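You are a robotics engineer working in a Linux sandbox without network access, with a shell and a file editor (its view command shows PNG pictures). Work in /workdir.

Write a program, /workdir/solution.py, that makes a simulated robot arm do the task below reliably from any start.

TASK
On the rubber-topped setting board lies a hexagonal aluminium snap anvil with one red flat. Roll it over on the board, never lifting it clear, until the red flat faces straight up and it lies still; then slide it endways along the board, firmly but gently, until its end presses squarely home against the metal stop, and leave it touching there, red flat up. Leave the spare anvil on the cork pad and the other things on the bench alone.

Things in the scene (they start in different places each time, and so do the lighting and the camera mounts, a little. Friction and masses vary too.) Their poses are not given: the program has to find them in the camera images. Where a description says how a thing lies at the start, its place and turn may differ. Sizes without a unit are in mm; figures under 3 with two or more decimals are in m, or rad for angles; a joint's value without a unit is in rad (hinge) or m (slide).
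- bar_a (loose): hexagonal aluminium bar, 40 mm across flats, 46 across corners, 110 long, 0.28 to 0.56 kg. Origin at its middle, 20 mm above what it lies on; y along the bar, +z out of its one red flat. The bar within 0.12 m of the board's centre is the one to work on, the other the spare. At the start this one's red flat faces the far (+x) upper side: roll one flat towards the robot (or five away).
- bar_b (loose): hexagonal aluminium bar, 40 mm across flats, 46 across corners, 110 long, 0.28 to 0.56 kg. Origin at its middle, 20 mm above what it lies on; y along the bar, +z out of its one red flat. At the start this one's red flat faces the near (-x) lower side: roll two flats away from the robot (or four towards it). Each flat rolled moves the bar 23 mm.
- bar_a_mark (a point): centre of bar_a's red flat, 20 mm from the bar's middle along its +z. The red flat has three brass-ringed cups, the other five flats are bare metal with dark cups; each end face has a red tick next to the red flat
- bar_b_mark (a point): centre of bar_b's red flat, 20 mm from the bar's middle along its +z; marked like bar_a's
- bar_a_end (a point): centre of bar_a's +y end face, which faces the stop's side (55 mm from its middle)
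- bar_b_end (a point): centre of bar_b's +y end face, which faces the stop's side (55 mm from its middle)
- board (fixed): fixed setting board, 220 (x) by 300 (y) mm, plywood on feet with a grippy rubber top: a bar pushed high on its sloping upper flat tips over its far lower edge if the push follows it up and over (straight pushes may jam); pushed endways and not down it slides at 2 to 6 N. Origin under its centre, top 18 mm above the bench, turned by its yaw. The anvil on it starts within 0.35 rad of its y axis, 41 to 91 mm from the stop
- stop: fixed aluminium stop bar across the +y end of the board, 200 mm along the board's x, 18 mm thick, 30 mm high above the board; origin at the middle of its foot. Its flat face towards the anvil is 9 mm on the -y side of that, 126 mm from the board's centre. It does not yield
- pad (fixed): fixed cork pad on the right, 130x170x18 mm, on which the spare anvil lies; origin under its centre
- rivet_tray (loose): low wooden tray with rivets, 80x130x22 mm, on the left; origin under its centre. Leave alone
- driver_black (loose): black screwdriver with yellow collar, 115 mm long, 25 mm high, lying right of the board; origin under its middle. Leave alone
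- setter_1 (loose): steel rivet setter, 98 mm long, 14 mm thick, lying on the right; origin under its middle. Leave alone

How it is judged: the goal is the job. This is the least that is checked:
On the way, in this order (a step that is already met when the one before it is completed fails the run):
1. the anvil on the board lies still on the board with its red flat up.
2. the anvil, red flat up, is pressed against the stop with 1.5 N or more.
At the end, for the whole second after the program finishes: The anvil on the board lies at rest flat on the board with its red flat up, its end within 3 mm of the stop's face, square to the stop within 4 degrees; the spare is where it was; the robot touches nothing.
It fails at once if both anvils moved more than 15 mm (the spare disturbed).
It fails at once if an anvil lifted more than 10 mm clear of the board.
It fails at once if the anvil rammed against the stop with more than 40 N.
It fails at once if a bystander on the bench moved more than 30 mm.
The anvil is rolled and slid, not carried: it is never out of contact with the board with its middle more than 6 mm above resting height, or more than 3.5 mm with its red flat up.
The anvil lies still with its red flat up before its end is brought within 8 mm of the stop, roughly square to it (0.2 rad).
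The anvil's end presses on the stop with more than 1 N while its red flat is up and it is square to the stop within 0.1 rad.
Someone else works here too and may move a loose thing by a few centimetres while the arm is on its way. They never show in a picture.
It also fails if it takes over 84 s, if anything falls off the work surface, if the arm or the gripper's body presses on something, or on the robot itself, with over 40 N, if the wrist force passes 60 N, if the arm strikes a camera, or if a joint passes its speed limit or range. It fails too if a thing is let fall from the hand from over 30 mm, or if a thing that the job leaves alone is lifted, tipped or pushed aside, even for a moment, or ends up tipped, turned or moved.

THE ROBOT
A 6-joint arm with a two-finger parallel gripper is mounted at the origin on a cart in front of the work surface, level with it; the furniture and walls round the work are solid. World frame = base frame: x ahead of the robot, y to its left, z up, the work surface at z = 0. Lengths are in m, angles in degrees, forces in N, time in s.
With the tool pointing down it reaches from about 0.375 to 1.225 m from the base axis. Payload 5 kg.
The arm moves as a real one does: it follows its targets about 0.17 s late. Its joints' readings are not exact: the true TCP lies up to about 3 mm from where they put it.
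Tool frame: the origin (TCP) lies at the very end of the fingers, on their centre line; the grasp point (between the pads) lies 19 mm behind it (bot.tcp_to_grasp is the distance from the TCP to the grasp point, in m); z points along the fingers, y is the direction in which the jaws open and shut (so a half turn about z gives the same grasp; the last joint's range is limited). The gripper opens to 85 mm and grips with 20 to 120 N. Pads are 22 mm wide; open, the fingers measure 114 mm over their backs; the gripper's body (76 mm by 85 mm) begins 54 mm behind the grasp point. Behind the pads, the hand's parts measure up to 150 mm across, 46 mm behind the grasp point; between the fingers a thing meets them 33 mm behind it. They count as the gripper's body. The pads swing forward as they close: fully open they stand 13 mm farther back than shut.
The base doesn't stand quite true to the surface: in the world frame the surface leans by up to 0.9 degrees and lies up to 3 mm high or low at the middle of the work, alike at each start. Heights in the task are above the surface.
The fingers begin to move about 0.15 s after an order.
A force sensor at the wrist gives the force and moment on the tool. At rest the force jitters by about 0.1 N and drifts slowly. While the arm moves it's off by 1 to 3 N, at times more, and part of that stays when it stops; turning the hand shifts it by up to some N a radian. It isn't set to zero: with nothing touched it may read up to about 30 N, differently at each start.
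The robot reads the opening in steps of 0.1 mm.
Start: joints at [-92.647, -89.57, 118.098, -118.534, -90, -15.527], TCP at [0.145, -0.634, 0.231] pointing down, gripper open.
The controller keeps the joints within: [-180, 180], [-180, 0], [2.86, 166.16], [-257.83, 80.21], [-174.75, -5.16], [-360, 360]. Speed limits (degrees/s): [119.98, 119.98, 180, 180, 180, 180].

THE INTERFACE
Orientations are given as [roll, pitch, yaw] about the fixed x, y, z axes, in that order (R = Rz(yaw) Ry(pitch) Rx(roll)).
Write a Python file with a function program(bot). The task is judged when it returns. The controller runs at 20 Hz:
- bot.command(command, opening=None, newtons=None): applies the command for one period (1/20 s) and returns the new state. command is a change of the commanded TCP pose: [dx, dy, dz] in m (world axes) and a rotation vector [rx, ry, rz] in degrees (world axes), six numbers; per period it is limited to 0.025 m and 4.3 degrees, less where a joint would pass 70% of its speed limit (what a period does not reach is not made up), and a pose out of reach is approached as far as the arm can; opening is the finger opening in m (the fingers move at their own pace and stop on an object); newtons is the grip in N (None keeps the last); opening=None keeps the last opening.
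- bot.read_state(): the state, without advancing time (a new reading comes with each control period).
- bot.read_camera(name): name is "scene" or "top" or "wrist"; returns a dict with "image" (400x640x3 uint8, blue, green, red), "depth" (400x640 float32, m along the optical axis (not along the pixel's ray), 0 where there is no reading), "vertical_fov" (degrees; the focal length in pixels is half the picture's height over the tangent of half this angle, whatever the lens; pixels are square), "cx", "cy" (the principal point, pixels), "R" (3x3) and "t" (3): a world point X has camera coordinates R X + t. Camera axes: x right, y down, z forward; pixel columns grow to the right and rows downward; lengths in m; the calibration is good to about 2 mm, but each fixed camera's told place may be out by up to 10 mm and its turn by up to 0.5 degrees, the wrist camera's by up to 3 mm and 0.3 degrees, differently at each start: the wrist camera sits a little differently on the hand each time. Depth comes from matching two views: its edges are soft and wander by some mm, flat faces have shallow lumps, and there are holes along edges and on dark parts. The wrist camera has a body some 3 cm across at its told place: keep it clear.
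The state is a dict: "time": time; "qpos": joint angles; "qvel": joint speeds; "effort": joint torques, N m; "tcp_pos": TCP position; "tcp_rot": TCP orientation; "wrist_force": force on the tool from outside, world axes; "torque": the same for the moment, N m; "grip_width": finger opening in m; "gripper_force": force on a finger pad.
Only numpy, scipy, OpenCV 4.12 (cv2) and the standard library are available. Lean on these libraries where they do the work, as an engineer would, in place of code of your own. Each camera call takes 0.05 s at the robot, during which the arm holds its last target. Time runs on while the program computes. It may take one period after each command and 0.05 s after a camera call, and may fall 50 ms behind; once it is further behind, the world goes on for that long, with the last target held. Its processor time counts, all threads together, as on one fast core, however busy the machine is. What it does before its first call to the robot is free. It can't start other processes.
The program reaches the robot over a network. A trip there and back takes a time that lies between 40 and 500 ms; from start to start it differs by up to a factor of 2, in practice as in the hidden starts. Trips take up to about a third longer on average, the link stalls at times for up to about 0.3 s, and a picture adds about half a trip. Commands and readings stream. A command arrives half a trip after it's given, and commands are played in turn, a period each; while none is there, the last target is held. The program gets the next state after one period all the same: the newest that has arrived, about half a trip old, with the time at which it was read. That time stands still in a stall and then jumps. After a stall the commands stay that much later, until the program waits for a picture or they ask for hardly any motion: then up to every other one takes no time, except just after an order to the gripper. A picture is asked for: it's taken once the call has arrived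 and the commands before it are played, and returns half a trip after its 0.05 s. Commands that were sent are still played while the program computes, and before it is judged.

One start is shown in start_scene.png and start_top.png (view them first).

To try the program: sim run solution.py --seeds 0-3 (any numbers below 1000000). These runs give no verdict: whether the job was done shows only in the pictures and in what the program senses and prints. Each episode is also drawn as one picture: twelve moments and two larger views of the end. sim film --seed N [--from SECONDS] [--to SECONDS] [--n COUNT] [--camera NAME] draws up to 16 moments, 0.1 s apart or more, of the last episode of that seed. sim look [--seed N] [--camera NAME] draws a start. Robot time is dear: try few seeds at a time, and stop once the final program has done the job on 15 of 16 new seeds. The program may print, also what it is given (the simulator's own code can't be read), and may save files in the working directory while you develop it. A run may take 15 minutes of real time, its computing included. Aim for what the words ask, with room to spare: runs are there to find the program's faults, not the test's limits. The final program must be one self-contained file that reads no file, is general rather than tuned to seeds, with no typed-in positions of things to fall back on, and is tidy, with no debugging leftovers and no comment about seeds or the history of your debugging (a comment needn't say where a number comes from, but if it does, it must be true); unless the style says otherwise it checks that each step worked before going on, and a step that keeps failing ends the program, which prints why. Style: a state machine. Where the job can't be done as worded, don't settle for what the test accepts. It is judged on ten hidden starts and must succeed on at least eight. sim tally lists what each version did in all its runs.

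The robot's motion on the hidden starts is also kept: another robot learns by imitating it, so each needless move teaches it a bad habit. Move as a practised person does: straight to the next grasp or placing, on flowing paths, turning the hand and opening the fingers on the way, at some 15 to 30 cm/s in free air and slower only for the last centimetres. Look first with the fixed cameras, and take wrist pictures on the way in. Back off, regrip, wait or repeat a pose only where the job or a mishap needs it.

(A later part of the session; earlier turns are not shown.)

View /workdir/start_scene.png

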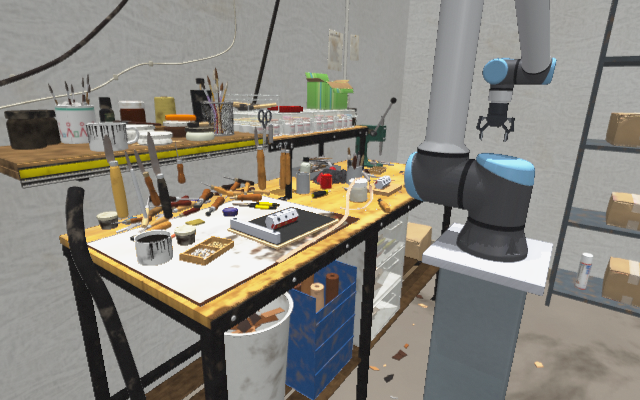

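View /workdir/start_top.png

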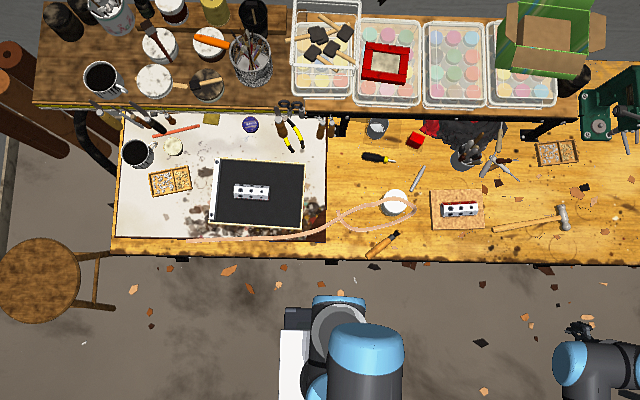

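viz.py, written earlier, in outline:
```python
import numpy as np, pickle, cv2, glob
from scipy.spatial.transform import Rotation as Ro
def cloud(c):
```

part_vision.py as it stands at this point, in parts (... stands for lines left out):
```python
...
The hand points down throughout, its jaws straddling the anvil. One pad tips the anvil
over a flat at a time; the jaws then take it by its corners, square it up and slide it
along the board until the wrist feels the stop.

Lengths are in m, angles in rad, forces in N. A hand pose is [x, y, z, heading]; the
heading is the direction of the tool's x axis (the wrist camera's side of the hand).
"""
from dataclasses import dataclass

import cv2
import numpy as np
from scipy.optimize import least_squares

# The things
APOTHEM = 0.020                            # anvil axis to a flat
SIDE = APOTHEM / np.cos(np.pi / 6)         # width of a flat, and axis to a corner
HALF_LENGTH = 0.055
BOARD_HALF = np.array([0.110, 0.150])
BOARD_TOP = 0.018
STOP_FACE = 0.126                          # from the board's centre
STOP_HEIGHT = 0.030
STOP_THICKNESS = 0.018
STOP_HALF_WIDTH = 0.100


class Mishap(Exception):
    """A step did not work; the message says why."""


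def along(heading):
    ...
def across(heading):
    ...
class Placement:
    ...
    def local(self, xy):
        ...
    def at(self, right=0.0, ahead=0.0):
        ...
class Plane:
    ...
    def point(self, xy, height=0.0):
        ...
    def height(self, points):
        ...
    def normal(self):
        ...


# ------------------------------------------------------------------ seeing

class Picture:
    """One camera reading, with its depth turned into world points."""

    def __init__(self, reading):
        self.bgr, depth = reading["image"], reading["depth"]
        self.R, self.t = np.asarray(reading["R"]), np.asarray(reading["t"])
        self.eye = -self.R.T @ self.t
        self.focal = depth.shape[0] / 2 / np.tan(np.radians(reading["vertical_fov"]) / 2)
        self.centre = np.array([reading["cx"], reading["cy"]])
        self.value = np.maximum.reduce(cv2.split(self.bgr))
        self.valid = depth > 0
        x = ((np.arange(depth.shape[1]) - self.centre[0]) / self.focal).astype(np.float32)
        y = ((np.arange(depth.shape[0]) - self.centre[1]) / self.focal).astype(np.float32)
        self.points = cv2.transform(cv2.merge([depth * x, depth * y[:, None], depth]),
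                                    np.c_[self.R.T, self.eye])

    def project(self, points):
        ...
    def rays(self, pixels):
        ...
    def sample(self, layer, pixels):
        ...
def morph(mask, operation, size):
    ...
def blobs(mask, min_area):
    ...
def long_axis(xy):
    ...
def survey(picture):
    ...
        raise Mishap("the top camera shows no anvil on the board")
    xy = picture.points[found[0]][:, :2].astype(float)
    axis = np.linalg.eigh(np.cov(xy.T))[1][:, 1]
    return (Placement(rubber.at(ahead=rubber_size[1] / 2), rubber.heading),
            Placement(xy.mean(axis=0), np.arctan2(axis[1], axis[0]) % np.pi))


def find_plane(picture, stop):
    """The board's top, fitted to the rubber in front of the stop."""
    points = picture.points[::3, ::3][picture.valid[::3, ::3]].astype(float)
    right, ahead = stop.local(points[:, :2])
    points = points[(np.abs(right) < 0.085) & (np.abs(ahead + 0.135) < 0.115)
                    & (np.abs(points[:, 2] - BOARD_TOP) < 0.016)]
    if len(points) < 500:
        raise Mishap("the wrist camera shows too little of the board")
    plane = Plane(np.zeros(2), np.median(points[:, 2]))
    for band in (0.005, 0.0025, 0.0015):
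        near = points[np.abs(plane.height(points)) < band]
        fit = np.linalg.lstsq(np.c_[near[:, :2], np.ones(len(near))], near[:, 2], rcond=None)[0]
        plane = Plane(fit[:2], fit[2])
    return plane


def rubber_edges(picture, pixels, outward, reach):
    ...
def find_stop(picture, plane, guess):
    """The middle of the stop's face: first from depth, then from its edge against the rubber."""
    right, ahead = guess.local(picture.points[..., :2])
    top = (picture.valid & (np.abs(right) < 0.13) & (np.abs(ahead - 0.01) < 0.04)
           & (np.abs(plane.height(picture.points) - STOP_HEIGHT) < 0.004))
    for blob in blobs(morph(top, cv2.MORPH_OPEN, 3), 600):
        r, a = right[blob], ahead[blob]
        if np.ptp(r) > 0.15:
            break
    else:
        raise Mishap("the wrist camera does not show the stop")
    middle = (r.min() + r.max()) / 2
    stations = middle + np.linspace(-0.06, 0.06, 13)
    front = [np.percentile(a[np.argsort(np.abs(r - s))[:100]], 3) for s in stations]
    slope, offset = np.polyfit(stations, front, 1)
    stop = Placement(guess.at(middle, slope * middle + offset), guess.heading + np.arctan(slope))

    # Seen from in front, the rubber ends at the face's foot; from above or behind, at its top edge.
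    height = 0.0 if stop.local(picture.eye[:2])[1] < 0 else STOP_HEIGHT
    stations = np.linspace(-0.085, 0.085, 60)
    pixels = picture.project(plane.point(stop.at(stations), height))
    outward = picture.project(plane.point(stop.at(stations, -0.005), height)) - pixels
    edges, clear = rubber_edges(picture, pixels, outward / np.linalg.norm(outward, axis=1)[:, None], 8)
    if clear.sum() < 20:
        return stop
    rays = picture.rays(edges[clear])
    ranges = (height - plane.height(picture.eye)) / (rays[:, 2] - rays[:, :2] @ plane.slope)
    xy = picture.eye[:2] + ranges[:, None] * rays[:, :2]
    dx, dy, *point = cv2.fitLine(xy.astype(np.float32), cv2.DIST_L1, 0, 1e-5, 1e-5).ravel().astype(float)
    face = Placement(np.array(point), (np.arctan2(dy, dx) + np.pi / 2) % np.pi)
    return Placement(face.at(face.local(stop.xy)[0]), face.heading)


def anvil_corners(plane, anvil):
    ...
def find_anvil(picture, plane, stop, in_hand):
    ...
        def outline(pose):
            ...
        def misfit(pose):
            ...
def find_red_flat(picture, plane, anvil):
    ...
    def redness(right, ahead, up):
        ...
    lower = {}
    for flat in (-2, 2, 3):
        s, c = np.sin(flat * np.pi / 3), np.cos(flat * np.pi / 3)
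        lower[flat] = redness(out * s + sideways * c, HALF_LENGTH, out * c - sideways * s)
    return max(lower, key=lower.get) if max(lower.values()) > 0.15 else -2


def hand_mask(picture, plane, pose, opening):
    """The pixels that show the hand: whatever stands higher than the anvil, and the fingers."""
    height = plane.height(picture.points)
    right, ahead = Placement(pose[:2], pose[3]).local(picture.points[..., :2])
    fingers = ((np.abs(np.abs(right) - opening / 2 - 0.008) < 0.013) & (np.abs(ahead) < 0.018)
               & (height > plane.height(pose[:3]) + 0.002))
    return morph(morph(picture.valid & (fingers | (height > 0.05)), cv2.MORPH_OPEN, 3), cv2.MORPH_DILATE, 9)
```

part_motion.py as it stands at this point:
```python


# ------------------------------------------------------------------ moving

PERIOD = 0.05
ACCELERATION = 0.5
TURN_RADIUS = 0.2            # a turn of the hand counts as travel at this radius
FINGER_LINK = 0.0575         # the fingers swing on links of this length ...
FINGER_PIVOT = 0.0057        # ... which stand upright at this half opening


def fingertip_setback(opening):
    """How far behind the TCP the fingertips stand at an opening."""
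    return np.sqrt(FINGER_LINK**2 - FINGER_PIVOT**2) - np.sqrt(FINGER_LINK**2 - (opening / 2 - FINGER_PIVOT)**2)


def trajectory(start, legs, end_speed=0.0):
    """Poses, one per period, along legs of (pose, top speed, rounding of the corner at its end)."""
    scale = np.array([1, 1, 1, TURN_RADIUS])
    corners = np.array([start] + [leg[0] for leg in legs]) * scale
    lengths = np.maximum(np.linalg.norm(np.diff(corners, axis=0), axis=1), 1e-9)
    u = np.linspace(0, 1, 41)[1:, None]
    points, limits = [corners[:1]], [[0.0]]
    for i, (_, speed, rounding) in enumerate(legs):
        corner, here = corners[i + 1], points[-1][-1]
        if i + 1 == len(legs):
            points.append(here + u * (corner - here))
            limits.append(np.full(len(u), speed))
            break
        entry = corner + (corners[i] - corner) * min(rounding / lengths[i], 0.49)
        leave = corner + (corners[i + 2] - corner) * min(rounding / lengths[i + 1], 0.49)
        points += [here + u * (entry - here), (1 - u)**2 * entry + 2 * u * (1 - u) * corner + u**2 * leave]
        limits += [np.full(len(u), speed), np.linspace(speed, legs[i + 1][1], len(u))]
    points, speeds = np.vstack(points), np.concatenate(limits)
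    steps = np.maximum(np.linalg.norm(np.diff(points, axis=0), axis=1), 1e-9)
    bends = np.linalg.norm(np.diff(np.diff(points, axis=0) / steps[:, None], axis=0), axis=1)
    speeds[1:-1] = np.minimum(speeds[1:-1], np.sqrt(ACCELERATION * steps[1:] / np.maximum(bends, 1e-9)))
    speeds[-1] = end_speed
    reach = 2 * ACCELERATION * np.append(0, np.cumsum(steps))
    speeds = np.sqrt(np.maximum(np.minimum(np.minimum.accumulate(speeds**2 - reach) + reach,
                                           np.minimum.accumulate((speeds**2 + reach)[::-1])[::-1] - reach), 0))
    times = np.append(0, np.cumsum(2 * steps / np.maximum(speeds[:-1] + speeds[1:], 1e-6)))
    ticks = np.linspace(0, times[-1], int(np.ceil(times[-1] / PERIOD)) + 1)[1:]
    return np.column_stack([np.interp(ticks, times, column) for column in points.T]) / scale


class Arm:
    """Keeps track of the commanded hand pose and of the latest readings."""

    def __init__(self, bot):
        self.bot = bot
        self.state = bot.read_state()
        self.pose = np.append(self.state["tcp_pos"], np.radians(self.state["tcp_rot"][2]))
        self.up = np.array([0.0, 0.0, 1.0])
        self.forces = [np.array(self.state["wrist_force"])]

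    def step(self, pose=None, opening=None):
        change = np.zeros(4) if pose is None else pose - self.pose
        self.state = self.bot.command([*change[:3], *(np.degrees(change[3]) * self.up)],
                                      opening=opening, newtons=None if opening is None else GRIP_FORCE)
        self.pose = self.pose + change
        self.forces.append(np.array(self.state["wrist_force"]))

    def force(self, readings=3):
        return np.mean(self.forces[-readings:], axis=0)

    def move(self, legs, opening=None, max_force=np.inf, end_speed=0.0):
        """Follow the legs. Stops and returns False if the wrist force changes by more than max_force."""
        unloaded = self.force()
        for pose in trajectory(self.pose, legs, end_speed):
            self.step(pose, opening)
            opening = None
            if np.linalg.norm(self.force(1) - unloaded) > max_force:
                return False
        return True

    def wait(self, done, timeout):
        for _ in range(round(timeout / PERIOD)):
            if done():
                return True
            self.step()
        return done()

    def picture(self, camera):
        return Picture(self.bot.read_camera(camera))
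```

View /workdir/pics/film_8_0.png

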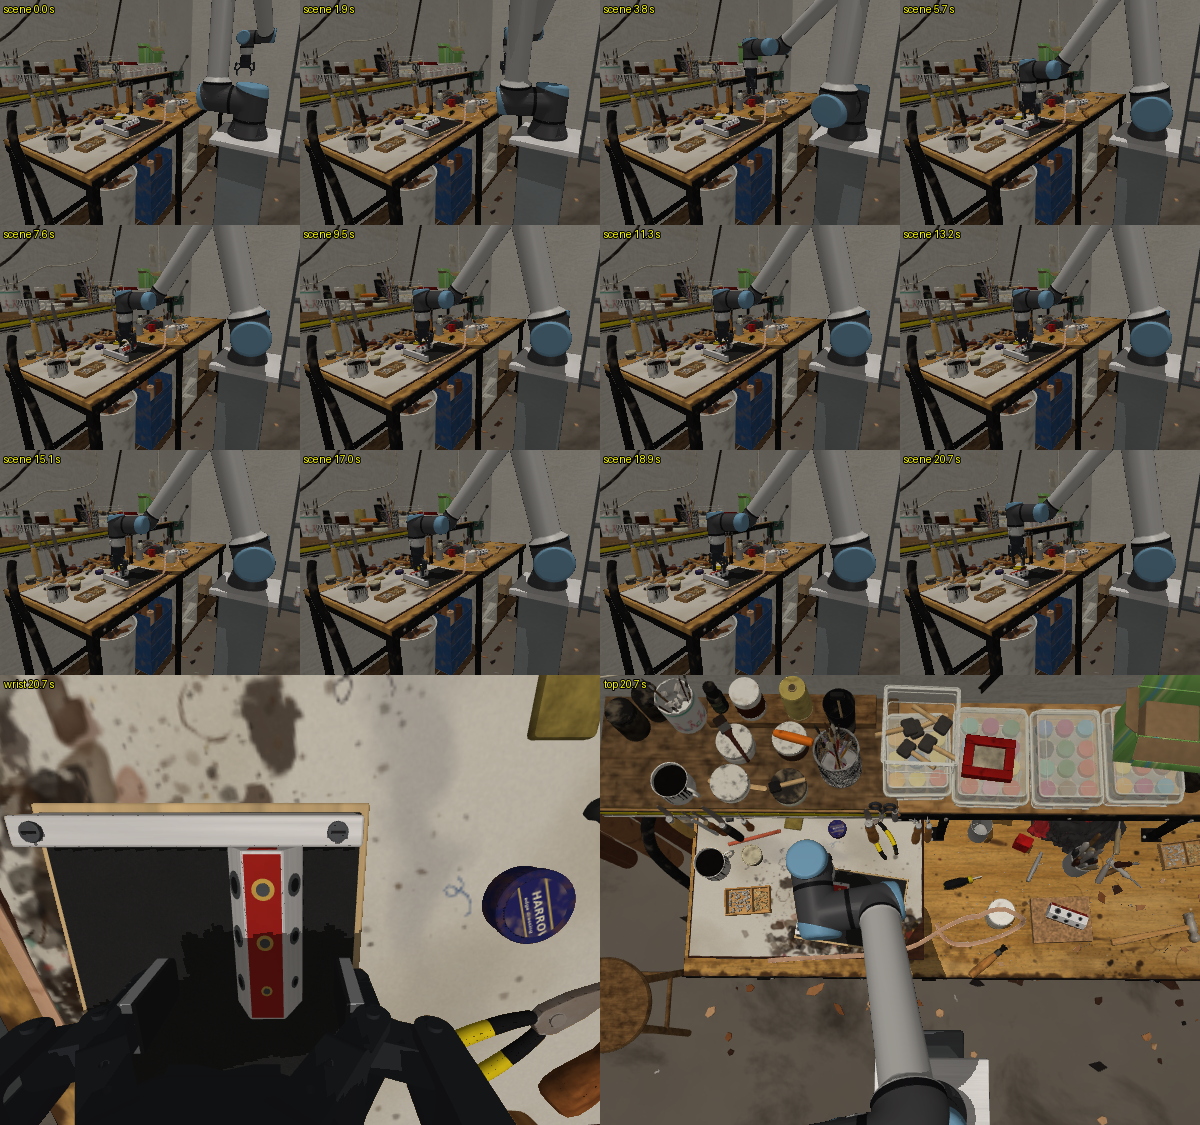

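```bash
cd /workdir; cat > t2.py <<'E'
import pickle,glob
from part_vision import *
from viz import hmap
from scipy.spatial.transform import Rotation as Ro
rows=[]
for f in sorted(glob.glob('data/g*')):
    D=pickle.load(open(f,'rb')); s=D['state']; p=Picture(D['wrist']); Rt=Ro.from_euler('xyz',s['tcp_rot'],degrees=True).as_matrix()
    T=(p.points-s['tcp_pos'])@Rt*1000
    print(f,D['top']['t'])
    out=[]
    for sg in(-1,1):
        m=p.valid&(abs(T[...,0])<20)&(sg*T[...,1]>30)&(sg*T[...,1]<65)&(T[...,2]>-38)&(T[...,2]<5)
        q=T[m]; out.append(np.median(q,0))
        print(sg,len(q),np.percentile(q,[3,25,50,75,97],axis=0).T.round(1).tolist())
    print('mid',(out[0]+out[1])/2)
    sl=np.s_[235:335,110:420]
    rows.append(cv2.resize(np.hstack([p.bgr[sl],hmap(T[...,0],-20,20,p.valid&(T[...,2]<20))[sl]]),None,fx=3,fy=3,interpolation=cv2.INTER_NEAREST))
    im=np.zeros((300,rows[-1].shape[1],3),np.uint8)
    m=p.valid&(T[...,2]>-50)&(T[...,2]<10)
    for q,c in zip(T[m],p.bgr[m]):
        col=tuple(int(min(255,60+2*x)) for x in c)
        cv2.circle(im,(int(450+q[1]*6),int(150-q[0]*6)),1,col); cv2.circle(im,(int(1350+q[1]*6),int(10-q[2]*6)),1,col)
    for y in(-42.7,42.7):
        for o in(450,1350): cv2.line(im,(int(o+y*6),0),(int(o+y*6),300),(0,0,255))
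    cv2.line(im,(0,150-66),(900,150-66),(0,255,0)); cv2.line(im,(900,10+78),(1800,10+78),(0,255,0))
    rows.append(im)
cv2.imwrite('pics/v.png',np.vstack(rows))
E
python3 t2.py
```

View /workdir/pics/v.png

```text
data/g0_939.pkl [0.09171454 0.55846774 1.51358653]
-1 1357 [[-12.1, -3.6, 2.9, 8.5, 10.2], [-56.3, -44.8, -43.1, -42.8, -42.3], [-37.3, -33.3, -28.5, -22.8, -12.7]]
1 774 [[-11.8, 2.6, 6.2, 9.9, 10.5], [42.3, 42.7, 45.3, 51.0, 55.8], [-37.4, -34.2, -29.8, -24.9, -12.1]]
mid [  4.53979555   1.0596202  -29.12672798]
data/g1_941.pkl [0.09896961 0.58183147 1.5364201 ]
-1 1410 [[-11.6, -4.5, 2.6, 7.9, 9.4], [-52.9, -42.9, -40.7, -40.3, -39.9], [-37.4, -33.4, -28.5, -22.7, -13.9]]
1 842 [[-9.8, 1.1, 4.9, 8.6, 9.3], [44.7, 45.0, 47.7, 53.4, 58.2], [-37.5, -33.6, -29.0, -23.8, -6.9]]
mid [  3.71196151   3.53779714 -28.76045718]
data/g2_935.pkl [0.09169038 0.59769299 1.50833125]
-1 1274 [[-11.1, -4.0, 3.1, 8.2, 10.1], [-52.4, -41.8, -40.0, -39.7, -39.2], [-37.5, -33.9, -29.2, -23.6, -15.8]]
1 793 [[-11.8, 1.2, 5.9, 9.5, 10.2], [45.2, 45.6, 47.9, 53.4, 58.4], [-37.3, -34.0, -29.4, -24.8, -8.4]]
mid [  4.51493533   3.90742837 -29.30726432]
/workdir/t2.py:21: RuntimeWarning: overflow encountered in scalar multiply
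  col=tuple(int(min(255,60+2*x)) for x in c)
/workdir/t2.py:21: RuntimeWarning: overflow encountered in scalar add
  col=tuple(int(min(255,60+2*x)) for x in c)
```

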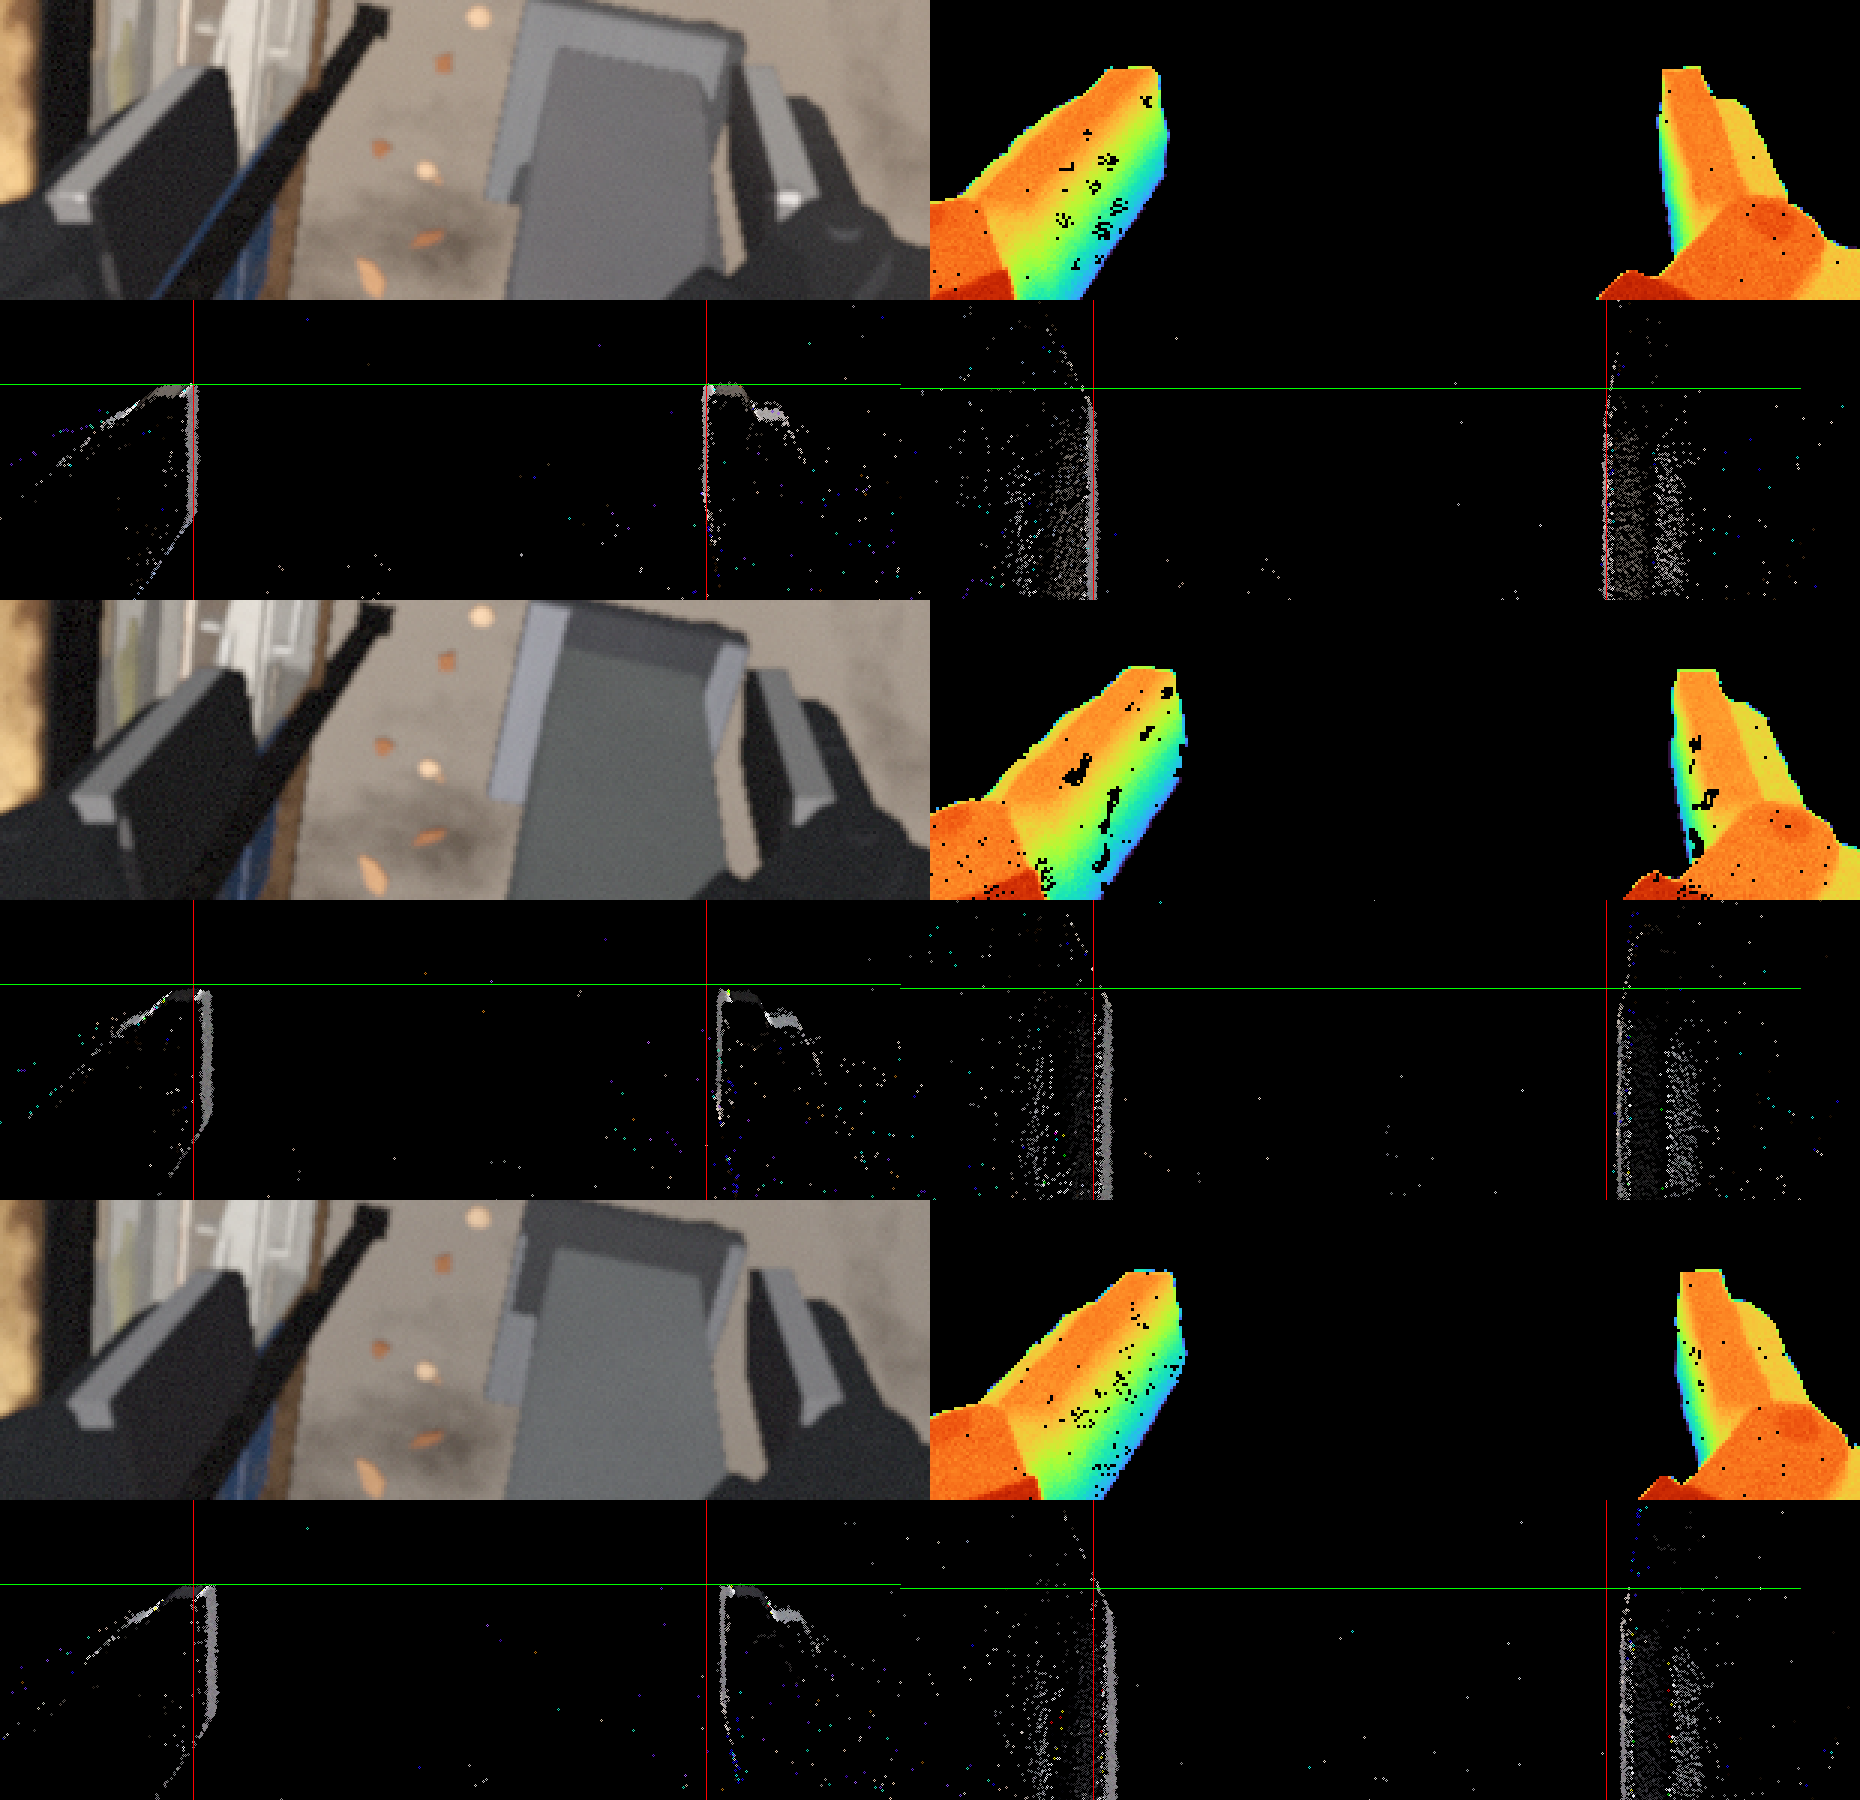

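```bash
cd /workdir; cat > t3.py <<'E'
import pickle,glob
from part_vision import *
from scipy.optimize import nnls
L=pickle.load(open('data/r_1130.pkl','rb'))
cmd=L['s0']['tcp_pos']+np.cumsum([c[:3] for c,_,_ in L['log']],0); tcp=np.array([s['tcp_pos'] for _,_,s in L['log']])
a,b=L['pics'][1][2]+14,L['pics'][2][2]
A=np.vstack([[cmd[i-np.arange(14),k]-cmd[a,k] for i in range(a,b)] for k in(0,2)]); y=np.concatenate([tcp[a:b,k]-cmd[a,k] for k in(0,2)])
h,_=nnls(A,y); print(h.round(3),h.sum(),np.std(A@h-y)); np.save('data/fir.npy',h)
for f in sorted(glob.glob('data/g*')):
    D=pickle.load(open(f,'rb'))
    for n in('top','scene'):
        p=Picture(D[n]); P=p.points[p.valid]; P=P[(P[:,0]>.45)&(P[:,1]>.05)&(P[:,1]<.46)]
        print(n,[(z,np.sort(P[(P[:,2]>z)&(P[:,2]<z+.05),0])[[8]].round(3).tolist()) for z in (.085,.13,.18,.23,.28,.33) ])
E
python3 t3.py
```

```text
[0.    0.    0.    0.    0.007 0.295 0.222 0.187 0.067 0.177 0.    0.
 0.006 0.039] 0.9989635260544824 0.0001497047617550979
top [(0.085, [0.7400000095367432]), (0.13, [0.7400000095367432]), (0.18, [0.7400000095367432]), (0.23, [0.746999979019165]), (0.28, [0.7580000162124634]), (0.33, [0.7649999856948853])]
scene [(0.085, [0.7509999871253967]), (0.13, [0.7540000081062317]), (0.18, [0.7549999952316284]), (0.23, [0.7689999938011169]), (0.28, [0.7699999809265137]), (0.33, [0.7789999842643738])]
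top [(0.085, [0.7540000081062317]), (0.13, [0.7519999742507935]), (0.18, [0.7519999742507935]), (0.23, [0.7570000290870667]), (0.28, [0.7710000276565552]), (0.33, [0.7770000100135803])]
scene [(0.085, [0.7390000224113464]), (0.13, [0.7409999966621399]), (0.18, [0.7419999837875366]), (0.23, [0.7609999775886536]), (0.28, [0.7639999985694885]), (0.33, [0.7749999761581421])]
top [(0.085, [0.7549999952316284]), (0.13, [0.753000020980835]), (0.18, [0.7540000081062317]), (0.23, [0.7570000290870667]), (0.28, [0.7699999809265137]), (0.33, [0.777999997138977])]
scene [(0.085, [0.7369999885559082]), (0.13, [0.7409999966621399]), (0.18, [0.7409999966621399]), (0.23, [0.7549999952316284]), (0.28, [0.7620000243186951]), (0.33, [0.7739999890327454])]
```

```bash
cd /workdir; python3 - <<'E'
import re
v=open('part_vision.py').read()
v=v.replace('''from dataclasses import dataclass

import cv2
import numpy as np
from scipy.optimize import least_squares
''','''from dataclasses import dataclass

import cv2
import numpy as np
from scipy.optimize import least_squares
from scipy.spatial.transform import Rotation
from scipy.stats import theilslopes
''')
v=v.replace('''STOP_THICKNESS = 0.018
STOP_HALF_WIDTH = 0.100
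''','''
# The hand
OPENING = 0.075                            # leaves the anvil room to roll between the jaws
GRIP_FORCE = 20                            # light, so that the pads slip before the stop is rammed
FINGER_LINK = 0.0575                       # the fingers swing on links of this length ...
FINGER_PIVOT = 0.0057                      # ... which stand upright at this half opening

# Motion
PERIOD = 0.05
ACCELERATION = 0.5
TURN_RADIUS = 0.2                          # a turn of the hand counts as travel at this radius
LOOK_HEIGHT = 0.080                        # TCP above the board for a picture of anvil and stop
LOOK_REACH = 0.118                         # from there, the stop is in view up to this far ahead
TIP_CLEARANCE = 0.007                      # fingertips above the board at their lowest
BUMP_FORCE = 20                            # a change of wrist force that ends a move

# One roll, as legs of the pushing pad: (distance past the anvil's side corner, height of the
# fingertip, speed, rounding). The pad rises a little faster than the corner it pushes, so its
# friction helps the anvil over and cannot wedge it. The anvil topples at 15 mm.
ROLL_STROKE = [(-0.0050, TIP_CLEARANCE - 0.001, 0.10, 0.003),
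               (-0.0020, TIP_CLEARANCE, 0.05, 0.002),
               (0.0040, 0.0185, 0.05, 0.004),
               (0.0110, 0.0265, 0.05, 0.004),
               (0.0200, 0.0320, 0.05, 0.002)]
ROOM_TO_STOP = 0.012                       # least gap to the stop in which to roll
ROOM_ACROSS = 0.070                        # the anvil is kept this close to the board's centre line

# Sliding and pressing
DOWN_FORCE = 3.5                           # keeps the gripped anvil on the board
DOWN_GAIN = 2.2e-6                         # height change per period and newton of error
CREEP_SPEED = 0.0015
PRESS_FORCE = 4.0                          # rise over the sliding drag that means the stop is reached
OVERTRAVEL = 0.005                         # how far past its seen place the stop is felt for
HOME_GAP = 0.0015
HOME_SKEW = np.radians(2)

MAX_MISHAPS = 3
''')
v=v.replace('''    def __init__(self, reading):
        self.bgr, depth = reading["image"], reading["depth"]
        self.R, self.t = np.asarray(reading["R"]), np.asarray(reading["t"])
''','''    def __init__(self, reading, sideways_error=0.0):
        self.bgr, depth = reading["image"], reading["depth"]
        self.R, self.t = np.asarray(reading["R"]), np.asarray(reading["t"]) + [sideways_error, 0, 0]
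''')
v=v.replace('''def find_plane(''','''def wrist_camera_error(picture, state):
    """How far sideways the wrist camera shows the open jaws from where they are (hand at rest)."""
    tool = Rotation.from_euler("xyz", state["tcp_rot"], degrees=True).as_matrix()
    points = (picture.points[picture.valid] - state["tcp_pos"]) @ tool
    x, y, z = points.T
    pads = (np.abs(x) < 0.006) & (np.abs(z + 0.030) < 0.010)
    errors = [y[pads] - side * state["grip_width"] / 2 for side in (-1, 1)]
    errors = np.concatenate([e[np.abs(e) < 0.006] for e in errors])
    return float(np.median(errors)) if len(errors) > 50 else 0.0


def find_plane(''')
v=v.replace("& (np.abs(plane.height(picture.points) - STOP_HEIGHT) < 0.004))","& (np.abs(plane.height(picture.points) - STOP_HEIGHT + 0.004) < 0.008))")
v=v.replace("slope, offset = np.polyfit(stations, front, 1)","slope, offset = theilslopes(front, stations, method=\"joint\")[:2]")
v=v[:v.index('def hand_mask')]+'''def find_hand(picture, plane):
    """The pixels that show the hand, in a picture taken with the fingertips above the anvil."""
    high = morph(picture.valid & (plane.height(picture.points) > 0.055), cv2.MORPH_OPEN, 3)
    return morph(morph(high, cv2.MORPH_CLOSE, 9), cv2.MORPH_DILATE, 7)
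'''
open('part_vision.py','w').write(v)
m=open('part_motion.py').read()
m=m[:m.index('PERIOD = 0.05')]+m[m.index('def fingertip_setback'):]
m=m.replace('np.linspace(0, 1, 41)','np.linspace(0, 1, 101)')
m=m[:m.index('class Arm')]+'''class Arm:
    """Keeps track of the commanded hand pose and of the latest readings."""

    def __init__(self, bot):
        self.bot = bot
        self.state = bot.read_state()
        self.pose = np.append(self.state["tcp_pos"], np.radians(self.state["tcp_rot"][2]))
        self.up = np.array([0.0, 0.0, 1.0])
        self.opening = OPENING
        self.forces = [np.array(self.state["wrist_force"])]

    def step(self, pose):
        """One control period towards a pose, turning about self.up, with the jaws at self.opening."""
        change = pose - self.pose
        self.state = self.bot.command([*change[:3], *(np.degrees(change[3]) * self.up)],
                                      opening=self.opening, newtons=GRIP_FORCE)
        self.pose = pose
        self.forces.append(np.array(self.state["wrist_force"]))

    def force(self, readings=1):
        return np.median(self.forces[-readings:], axis=0)

    def move(self, legs):
        """Follow the legs, stopping if the hand meets something hard."""
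        unloaded = self.force(3)
        for pose in trajectory(self.pose, legs):
            self.step(pose)
            if np.linalg.norm(self.force() - unloaded) > BUMP_FORCE:
                raise Mishap("the hand bumped into something")

    def wait(self, done, timeout):
        """Hold still until done() or the timeout; tells which."""
        for _ in range(round(timeout / PERIOD)):
            if done():
                return True
            self.step(self.pose)
        return done()
'''
open('part_motion.py','w').write(m)
E
cat > part_job.py <<'E'


# ------------------------------------------------------------------ the job

class Job:
    """The state machine. Each state is a method that returns the next one, or None at the end.

    survey -> approach -> look -> roll -> check_roll -> grip -> slide -> press -> check_home
    A state that does not work raises a Mishap, which leads through recover back to look.
    """

    def __init__(self, bot):
        self.bot = bot
        self.arm = Arm(bot)
        self.mishaps = 0
        self.camera_error = 0.0
        self.plane = Plane(np.zeros(2), BOARD_TOP)
        self.stop = self.anvil = self.red = self.hand = None
        self.unloaded = None       # wrist force just before gripping
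        self.sink = 0.0            # how far the gripping hand is lowered to keep the anvil down
        self.pressed = False

    def run(self):
        state = self.survey
        while state is not None:
            try:
                state = state()
            except Mishap as mishap:
                self.mishaps += 1
                print(f"{state.__name__}: {mishap}")
                if self.mishaps > MAX_MISHAPS:
                    state = self.give_up
                else:
                    state = self.survey if self.anvil is None else self.recover

    # States

    def survey(self):
        """Find the board and its anvil from above, and true the wrist camera against the jaws."""
        self.stop, self.anvil = survey(Picture(self.bot.read_camera("top")))
        self.camera_error = wrist_camera_error(Picture(self.bot.read_camera("wrist")), self.arm.state)
        return self.approach

    def approach(self):
        """Cross the bench at the start height, turning on the way, and swoop down over the anvil."""
        start, goal = self.arm.pose, self.viewpoint()
        via = goal + (start - goal) * min(0.2 / np.linalg.norm((start - goal)[:2]), 0.5)
        via[2:] = max(start[2], goal[2]), (via[3] + goal[3]) / 2
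        self.arm.move([(via, 0.35, 0.3), (goal, 0.27, 0)])
        return self.look

    def look(self):
        """Measure board, stop and anvil from close by: the anvil may have been moved meanwhile."""
        self.observe()
        return self.decide()

    def roll(self):
        """Tip the anvil over flat by flat with one pad, and end with the jaws centred on it."""
        anvil, rolls = self.anvil, self.rolls()
        way = np.sign(rolls)

        def pad_at(distance, height):
            xy = anvil.at(way * (distance + OPENING / 2))
            return self.pose(xy, height - fingertip_setback(OPENING), anvil.heading)

        legs = []
        for n in range(abs(rolls)):
            corner = (n - 1) * SIDE
            if n > 0:
                legs.append((pad_at(corner - 0.008, 0.026), 0.08, 0.008))
            elif self.above_anvil():
                legs.append((pad_at(corner - 0.009, 0.048), 0.18, 0.012))
            legs += [(pad_at(corner + distance, height), speed, rounding)
                     for distance, height, speed, rounding in ROLL_STROKE]
        self.anvil = self.after_rolling()
        self.pressed = False
        self.arm.move(legs + [(self.grip_pose(self.anvil), 0.07, 0)])
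        return self.check_roll

    def check_roll(self):
        picture = self.wrist_picture()
        self.anvil = find_anvil(picture, self.plane, self.stop, self.hand)
        self.red = find_red_flat(picture, self.plane, self.anvil)
        if self.red != 0:
            raise Mishap("the red flat is not up")
        return self.grip

    def grip(self):
        """Take the anvil by its side corners, where it lies."""
        arm = self.arm
        legs = [(self.grip_pose(self.anvil), 0.08, 0)]
        if self.above_anvil():
            arm.move([(self.pose(self.anvil.xy, 0.045, self.anvil.heading), 0.18, 0.012)] + legs)
        elif np.linalg.norm(legs[0][0] - arm.pose) > 0.005:
            arm.move(legs)
        arm.opening = 1.5 * APOTHEM
        first = len(arm.forces)
        arm.move(legs)
        gripped = arm.wait(lambda: arm.state["gripper_force"] > GRIP_FORCE / 2, 2.0)
        if not gripped or abs(arm.state["grip_width"] - 2 * SIDE) > 0.004:
            raise Mishap("the jaws did not close on the anvil's corners")
        self.unloaded = np.median(arm.forces[first - 1:first + 6], axis=0)
        self.sink = 0.0
        return self.slide if self.red == 0 else self.make_room

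    def make_room(self):
        """Slide an anvil that has no room to roll to where it has."""
        gap = max(self.gap(self.anvil), 3 * ROOM_TO_STOP)
        self.anvil = self.squared(-self.rolls() * SIDE / 2, gap)
        self.drag_along([(self.grip_pose(self.anvil), 0.06, 0)])
        self.release()
        return self.look

    def slide(self):
        """Slide the anvil up to the stop, squaring it over the first half of the way."""
        right = np.clip(self.stop.local(self.anvil.xy)[0], -ROOM_ACROSS, ROOM_ACROSS)
        gap = max(self.gap(self.anvil), 0.0)
        stages = [(min(gap, max(gap / 2, 0.015)), 0.08, 0.02), (min(gap, 0.007), 0.08, 0.003), (0.0, 0.02, 0)]
        self.anvil = self.squared(right, 0.0)
        self.drag_along([(self.grip_pose(self.squared(right, g)), speed, rounding)
                         for g, speed, rounding in stages], CREEP_SPEED)
        return self.press

    def press(self):
        """Creep on until the stop pushes back, see that it keeps doing so, and let go."""
        arm = self.arm
        firm = min(self.drag(5) + PRESS_FORCE, 0.8 * BUMP_FORCE)
        creep = np.append(along(self.stop.heading), [0, 0]) * CREEP_SPEED * PERIOD
        for _ in range(round(OVERTRAVEL / (CREEP_SPEED * PERIOD))):
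            if self.drag() > firm:
                break
            arm.step(arm.pose + creep)
        else:
            raise Mishap("the stop was not felt")
        if arm.wait(lambda: self.drag(3) < firm - PRESS_FORCE / 2, 0.3):
            raise Mishap("the anvil did not stay pressed against the stop")
        self.pressed = True
        self.release()
        return self.check_home

    def check_home(self):
        self.observe()
        skew = self.anvil.heading - self.stop.heading
        gap = self.gap(self.anvil)
        if self.red != 0 or gap > HOME_GAP or abs(skew) > HOME_SKEW:
            raise Mishap(f"the anvil is not home: gap {gap * 1000:.1f} mm, skew {np.degrees(skew):.1f} degrees")
        print("done: the anvil lies red flat up, square against the stop")
        return None

    def recover(self):
        """Let go, and look afresh from a little higher each time."""
        self.release()
        self.arm.move([(self.viewpoint(0.02 * self.mishaps), 0.15, 0)])
        return self.look

    def give_up(self):
        print(f"giving up after {self.mishaps} mishaps: the job is not done")
        self.lift_clear()
        return None

    # Seeing and deciding

    def wrist_picture(self):
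        return Picture(self.bot.read_camera("wrist"), self.camera_error)

    def observe(self):
        picture = self.wrist_picture()
        self.plane = find_plane(picture, self.stop)
        self.arm.up = self.plane.normal()
        self.hand = find_hand(picture, self.plane)
        self.stop = find_stop(picture, self.plane, self.stop)
        self.anvil = find_anvil(picture, self.plane, self.stop, self.hand)
        self.red = find_red_flat(picture, self.plane, self.anvil)

    def decide(self):
        """Roll if the red flat is not up and there is room; else the anvil is to be slid."""
        rolled = self.after_rolling()
        swing = SIDE * abs(np.sin(rolled.heading - self.stop.heading))
        room = (min(self.gap(self.anvil), self.gap(rolled)) - swing > ROOM_TO_STOP
                and abs(self.stop.local(rolled.xy)[0]) < ROOM_ACROSS)
        return self.roll if self.red != 0 and room else self.grip

    def rolls(self):
        """Flats still to roll, positive away from the robot; from underneath, towards the board's middle."""
        if self.red == 3 and self.stop.local(self.anvil.xy)[0] < 0:
            return 3
        return -self.red

    def after_rolling(self):
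        return Placement(self.anvil.at(self.rolls() * SIDE), self.anvil.heading)

    def gap(self, anvil):
        """From the middle of the anvil's end to the stop's face."""
        return -self.stop.local(anvil.at(ahead=HALF_LENGTH))[1]

    def squared(self, right, gap):
        return Placement(self.stop.at(right, -gap - HALF_LENGTH), self.stop.heading)

    # Moving

    def pose(self, xy, height, heading):
        return np.append(self.plane.point(xy, height), heading)

    def grip_pose(self, anvil):
        return self.pose(anvil.xy, TIP_CLEARANCE - fingertip_setback(2 * SIDE), anvil.heading)

    def viewpoint(self, extra_height=0.0):
        """Over the anvil, or as much nearer the stop as it takes to see both."""
        right, ahead = self.stop.local(self.anvil.xy)
        return self.pose(self.stop.at(right, max(ahead, -LOOK_REACH)), LOOK_HEIGHT + extra_height,
                         self.anvil.heading)

    def above_anvil(self):
        return self.plane.height(self.arm.pose[:3]) > 2 * APOTHEM

    def drag(self, readings=1):
        """The force with which the gripped anvil resists going towards the stop."""
        return (self.unloaded - self.arm.force(readings))[:2] @ along(self.stop.heading)

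    def drag_along(self, legs, end_speed=0.0):
        """Slide the gripped anvil along the legs, bearing down lightly so that it stays on the board."""
        for pose in trajectory(self.arm.pose, legs, end_speed):
            force = self.arm.force() - self.unloaded
            if np.linalg.norm(force[:2]) > BUMP_FORCE:
                raise Mishap("the anvil snagged while sliding")
            self.sink = np.clip(self.sink + DOWN_GAIN * (DOWN_FORCE - force[2]), -0.002, 0.002)
            self.arm.step(pose - [0, 0, self.sink, 0])

    def lift_clear(self):
        """Open the jaws and raise the hand off the anvil; tells whether the jaws opened."""
        arm = self.arm
        arm.opening = OPENING
        if not arm.wait(lambda: arm.state["grip_width"] > 2 * SIDE + 0.003, 2.0):
            return False
        rise = LOOK_HEIGHT - self.plane.height(arm.pose[:3])
        if rise > 0.005:
            for pose in trajectory(arm.pose, [(arm.pose + [0, 0, rise, 0], 0.18, 0)]):
                arm.step(pose)
        return True

    def release(self):
        if not self.lift_clear():
            raise Mishap("the jaws did not open")


def program(bot):
    Job(bot).run()
E
sed -i '/self.pressed = /d' part_job.py
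cat > wrap_dbg.py <<'E'

_obs=Job.observe
def _observe(self):
    s0,a0=self.stop,self.anvil
    _obs(self)
    print('obs t=%.1f'%self.arm.state['time'],'prior',(1e3*np.array(s0.local(a0.xy))).round(1),'now',(1e3*np.array(self.stop.local(self.anvil.xy))).round(1),'skew %.1f (prior %.1f) gap %.2f red %d x %.3f cam %.1f'%(np.degrees(self.anvil.heading-self.stop.heading),np.degrees(a0.heading-s0.heading),1e3*self.gap(self.anvil),self.red,self.anvil.xy[0],1e3*self.camera_error))
Job.observe=_observe
_cr=Job.check_roll
def check_roll(self):
    a=self.anvil
    F=np.array(self.arm.forces[-70:]); 
    r=_cr(self); print('rolled off by',(1e3*np.array(a.local(self.anvil.xy))).round(1),'%.1f deg'%np.degrees(self.anvil.heading-a.heading),'maxF',np.abs(F-F[-1]).max(0).round(1)); return r
Job.check_roll=check_roll
_sl=Job.slide
def slide(self):
    n=len(self.arm.forces); r=_sl(self); self._n=n; return r
Job.slide=slide
_pr=Job.press
def press(self):
    d=self.drag(5); n=len(self.arm.forces); r=_pr(self)
    F=np.array(self.arm.forces)-self.unloaded; D=-F[:,:2]@along(self.stop.heading)
    z=F[self._n+5:n+8,2]
    print('slide Fz %.1f..%.1f sink %.2f drag %.1f; press max %.1f, over 1.5N for %.2f s, creep %.2f mm'%(z.min(),z.max(),self.sink*1e3,d,D[n:].max()-d,(D[n:]-d>1.5).sum()*.05,1e3*(self.stop.local(self.arm.pose[:2])[1]+HALF_LENGTH)),'final F',F[-1].round(1)); return r
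Job.press=press
E
cat > build.sh <<'E'
cat part_vision.py part_motion.py part_job.py > solution.py; cat solution.py wrap_dbg.py wrap.py > dev.py
E
sh build.sh; cat > t4.py <<'E'
from solution import *
import pickle,glob
h=np.load('data/fir.npy'); h/=h.sum()
legs=[(np.array([-.009,0,.048,0]),.18,.012)]+[(np.array([x,0,z,0]),s,r) for x,z,s,r in ROLL_STROKE]+[(np.array([SIDE-.008,0,.026,0]),.08,.008)]+[(np.array([x+SIDE,0,z,0]),s,r) for x,z,s,r in ROLL_STROKE]+[(np.array([3*SIDE-.0375,0,.014,0]),.07,0)]
T=trajectory(np.array([-.0144,.02,.089,0]),legs); T=np.vstack([[T[0]]*14,T,[T[-1]]*12])
Y=np.array([np.convolve(T[:,k],h,'valid') for k in(0,2)]).T*1e3
for i in range(15,len(Y)): d=Y[i]-Y[i-1]; print(i,Y[i].round(1),'%.0f'%np.degrees(np.arctan2(d[1],d[0])),end=' | ')
for f in sorted(glob.glob('data/g*')):
    D=pickle.load(open(f,'rb')); print(wrist_camera_error(Picture(D['wrist']),D['state']), wrist_camera_error(Picture(D['wrist'],.002),D['state']))
E
python3 t4.py
```

```text
15 [-9.9 53.6] -83 | 16 [-9.1 47.4] -83 | 17 [-8.5 41.6] -84 | 18 [-7.9 36.1] -84 | 19 [-7.4 30.9] -84 | 20 [-6.9 25.8] -84 | 21 [-6.4 20.9] -84 | 22 [-6.  16.5] -84 | 23 [-5.5 12.9] -83 | 24 [-4.9 10.4] -77 | 25 [-4.3  8.8] -70 | 26 [-3.6  8.1] -41 | 27 [-2.6  8.4] 16 | 28 [-1.5  9.4] 43 | 29 [-0.5 10.8] 54 | 30 [ 0.7 12.5] 56 | 31 [ 1.9 14.5] 58 | 32 [ 3.1 16.5] 58 | 33 [ 4.5 18.4] 55 | 34 [ 6.  20.4] 53 | 35 [ 7.6 22.2] 50 | 36 [ 9.3 24. ] 47 | 37 [11.1 25.7] 42 | 38 [13.  27.2] 39 | 39 [14.9 28.6] 36 | 40 [16.4 29.6] 33 | 41 [17.4 30.1] 27 | 42 [17.7 30. ] -25 | 43 [17.5 29.1] -107 | 44 [17.  27.3] -104 | 45 [16.7 24.4] -96 | 46 [16.7 20.9] -90 | 47 [16.9 17.2] -87 | 48 [17.3 13.8] -84 | 49 [17.8 11.1] -78 | 50 [18.5  9.2] -72 | 51 [19.1  8.2] -55 | 52 [20.   8.2] -4 | 53 [21.1  8.9] 35 | 54 [22.2 10.2] 50 | 55 [23.3 11.8] 55 | 56 [24.5 13.6] 57 | 57 [25.7 15.6] 58 | 58 [27.  17.6] 56 | 59 [28.4 19.5] 54 | 60 [30.  21.5] 51 | 61 [31.6 23.3] 48 | 62 [33.4 25. ] 44 | 63 [35.3 26.6] 40 | 64 [37.2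 28. ] 37 | 65 [38.9 29.2] 35 | 66 [40.2 30. ] 29 | 67 [40.9 30. ] 5 | 68 [40.9 29.3] -92 | 69 [40.2 27.9] -115 | 70 [39.  25.8] -119 | 71 [37.6 23.4] -121 | 72 [36.1 20.9] -121 | 73 [34.7 18.6] -121 | 74 [33.6 16.9] -122 | 75 [32.9 15.8] -122 | 76 [32.4 15. ] -122 | 77 [32.1 14.6] -122 | 78 [32.  14.3] -122 | 79 [31.9 14.2] -122 | 80 [31.8 14.1] -122 | 81 [31.8 14. ] -122 | -0.00018729441335316524 -0.0021865502975281434
0.0021973470222331447 0.00019729735247482616
0.002866813059442544 0.0008665550651822812
```

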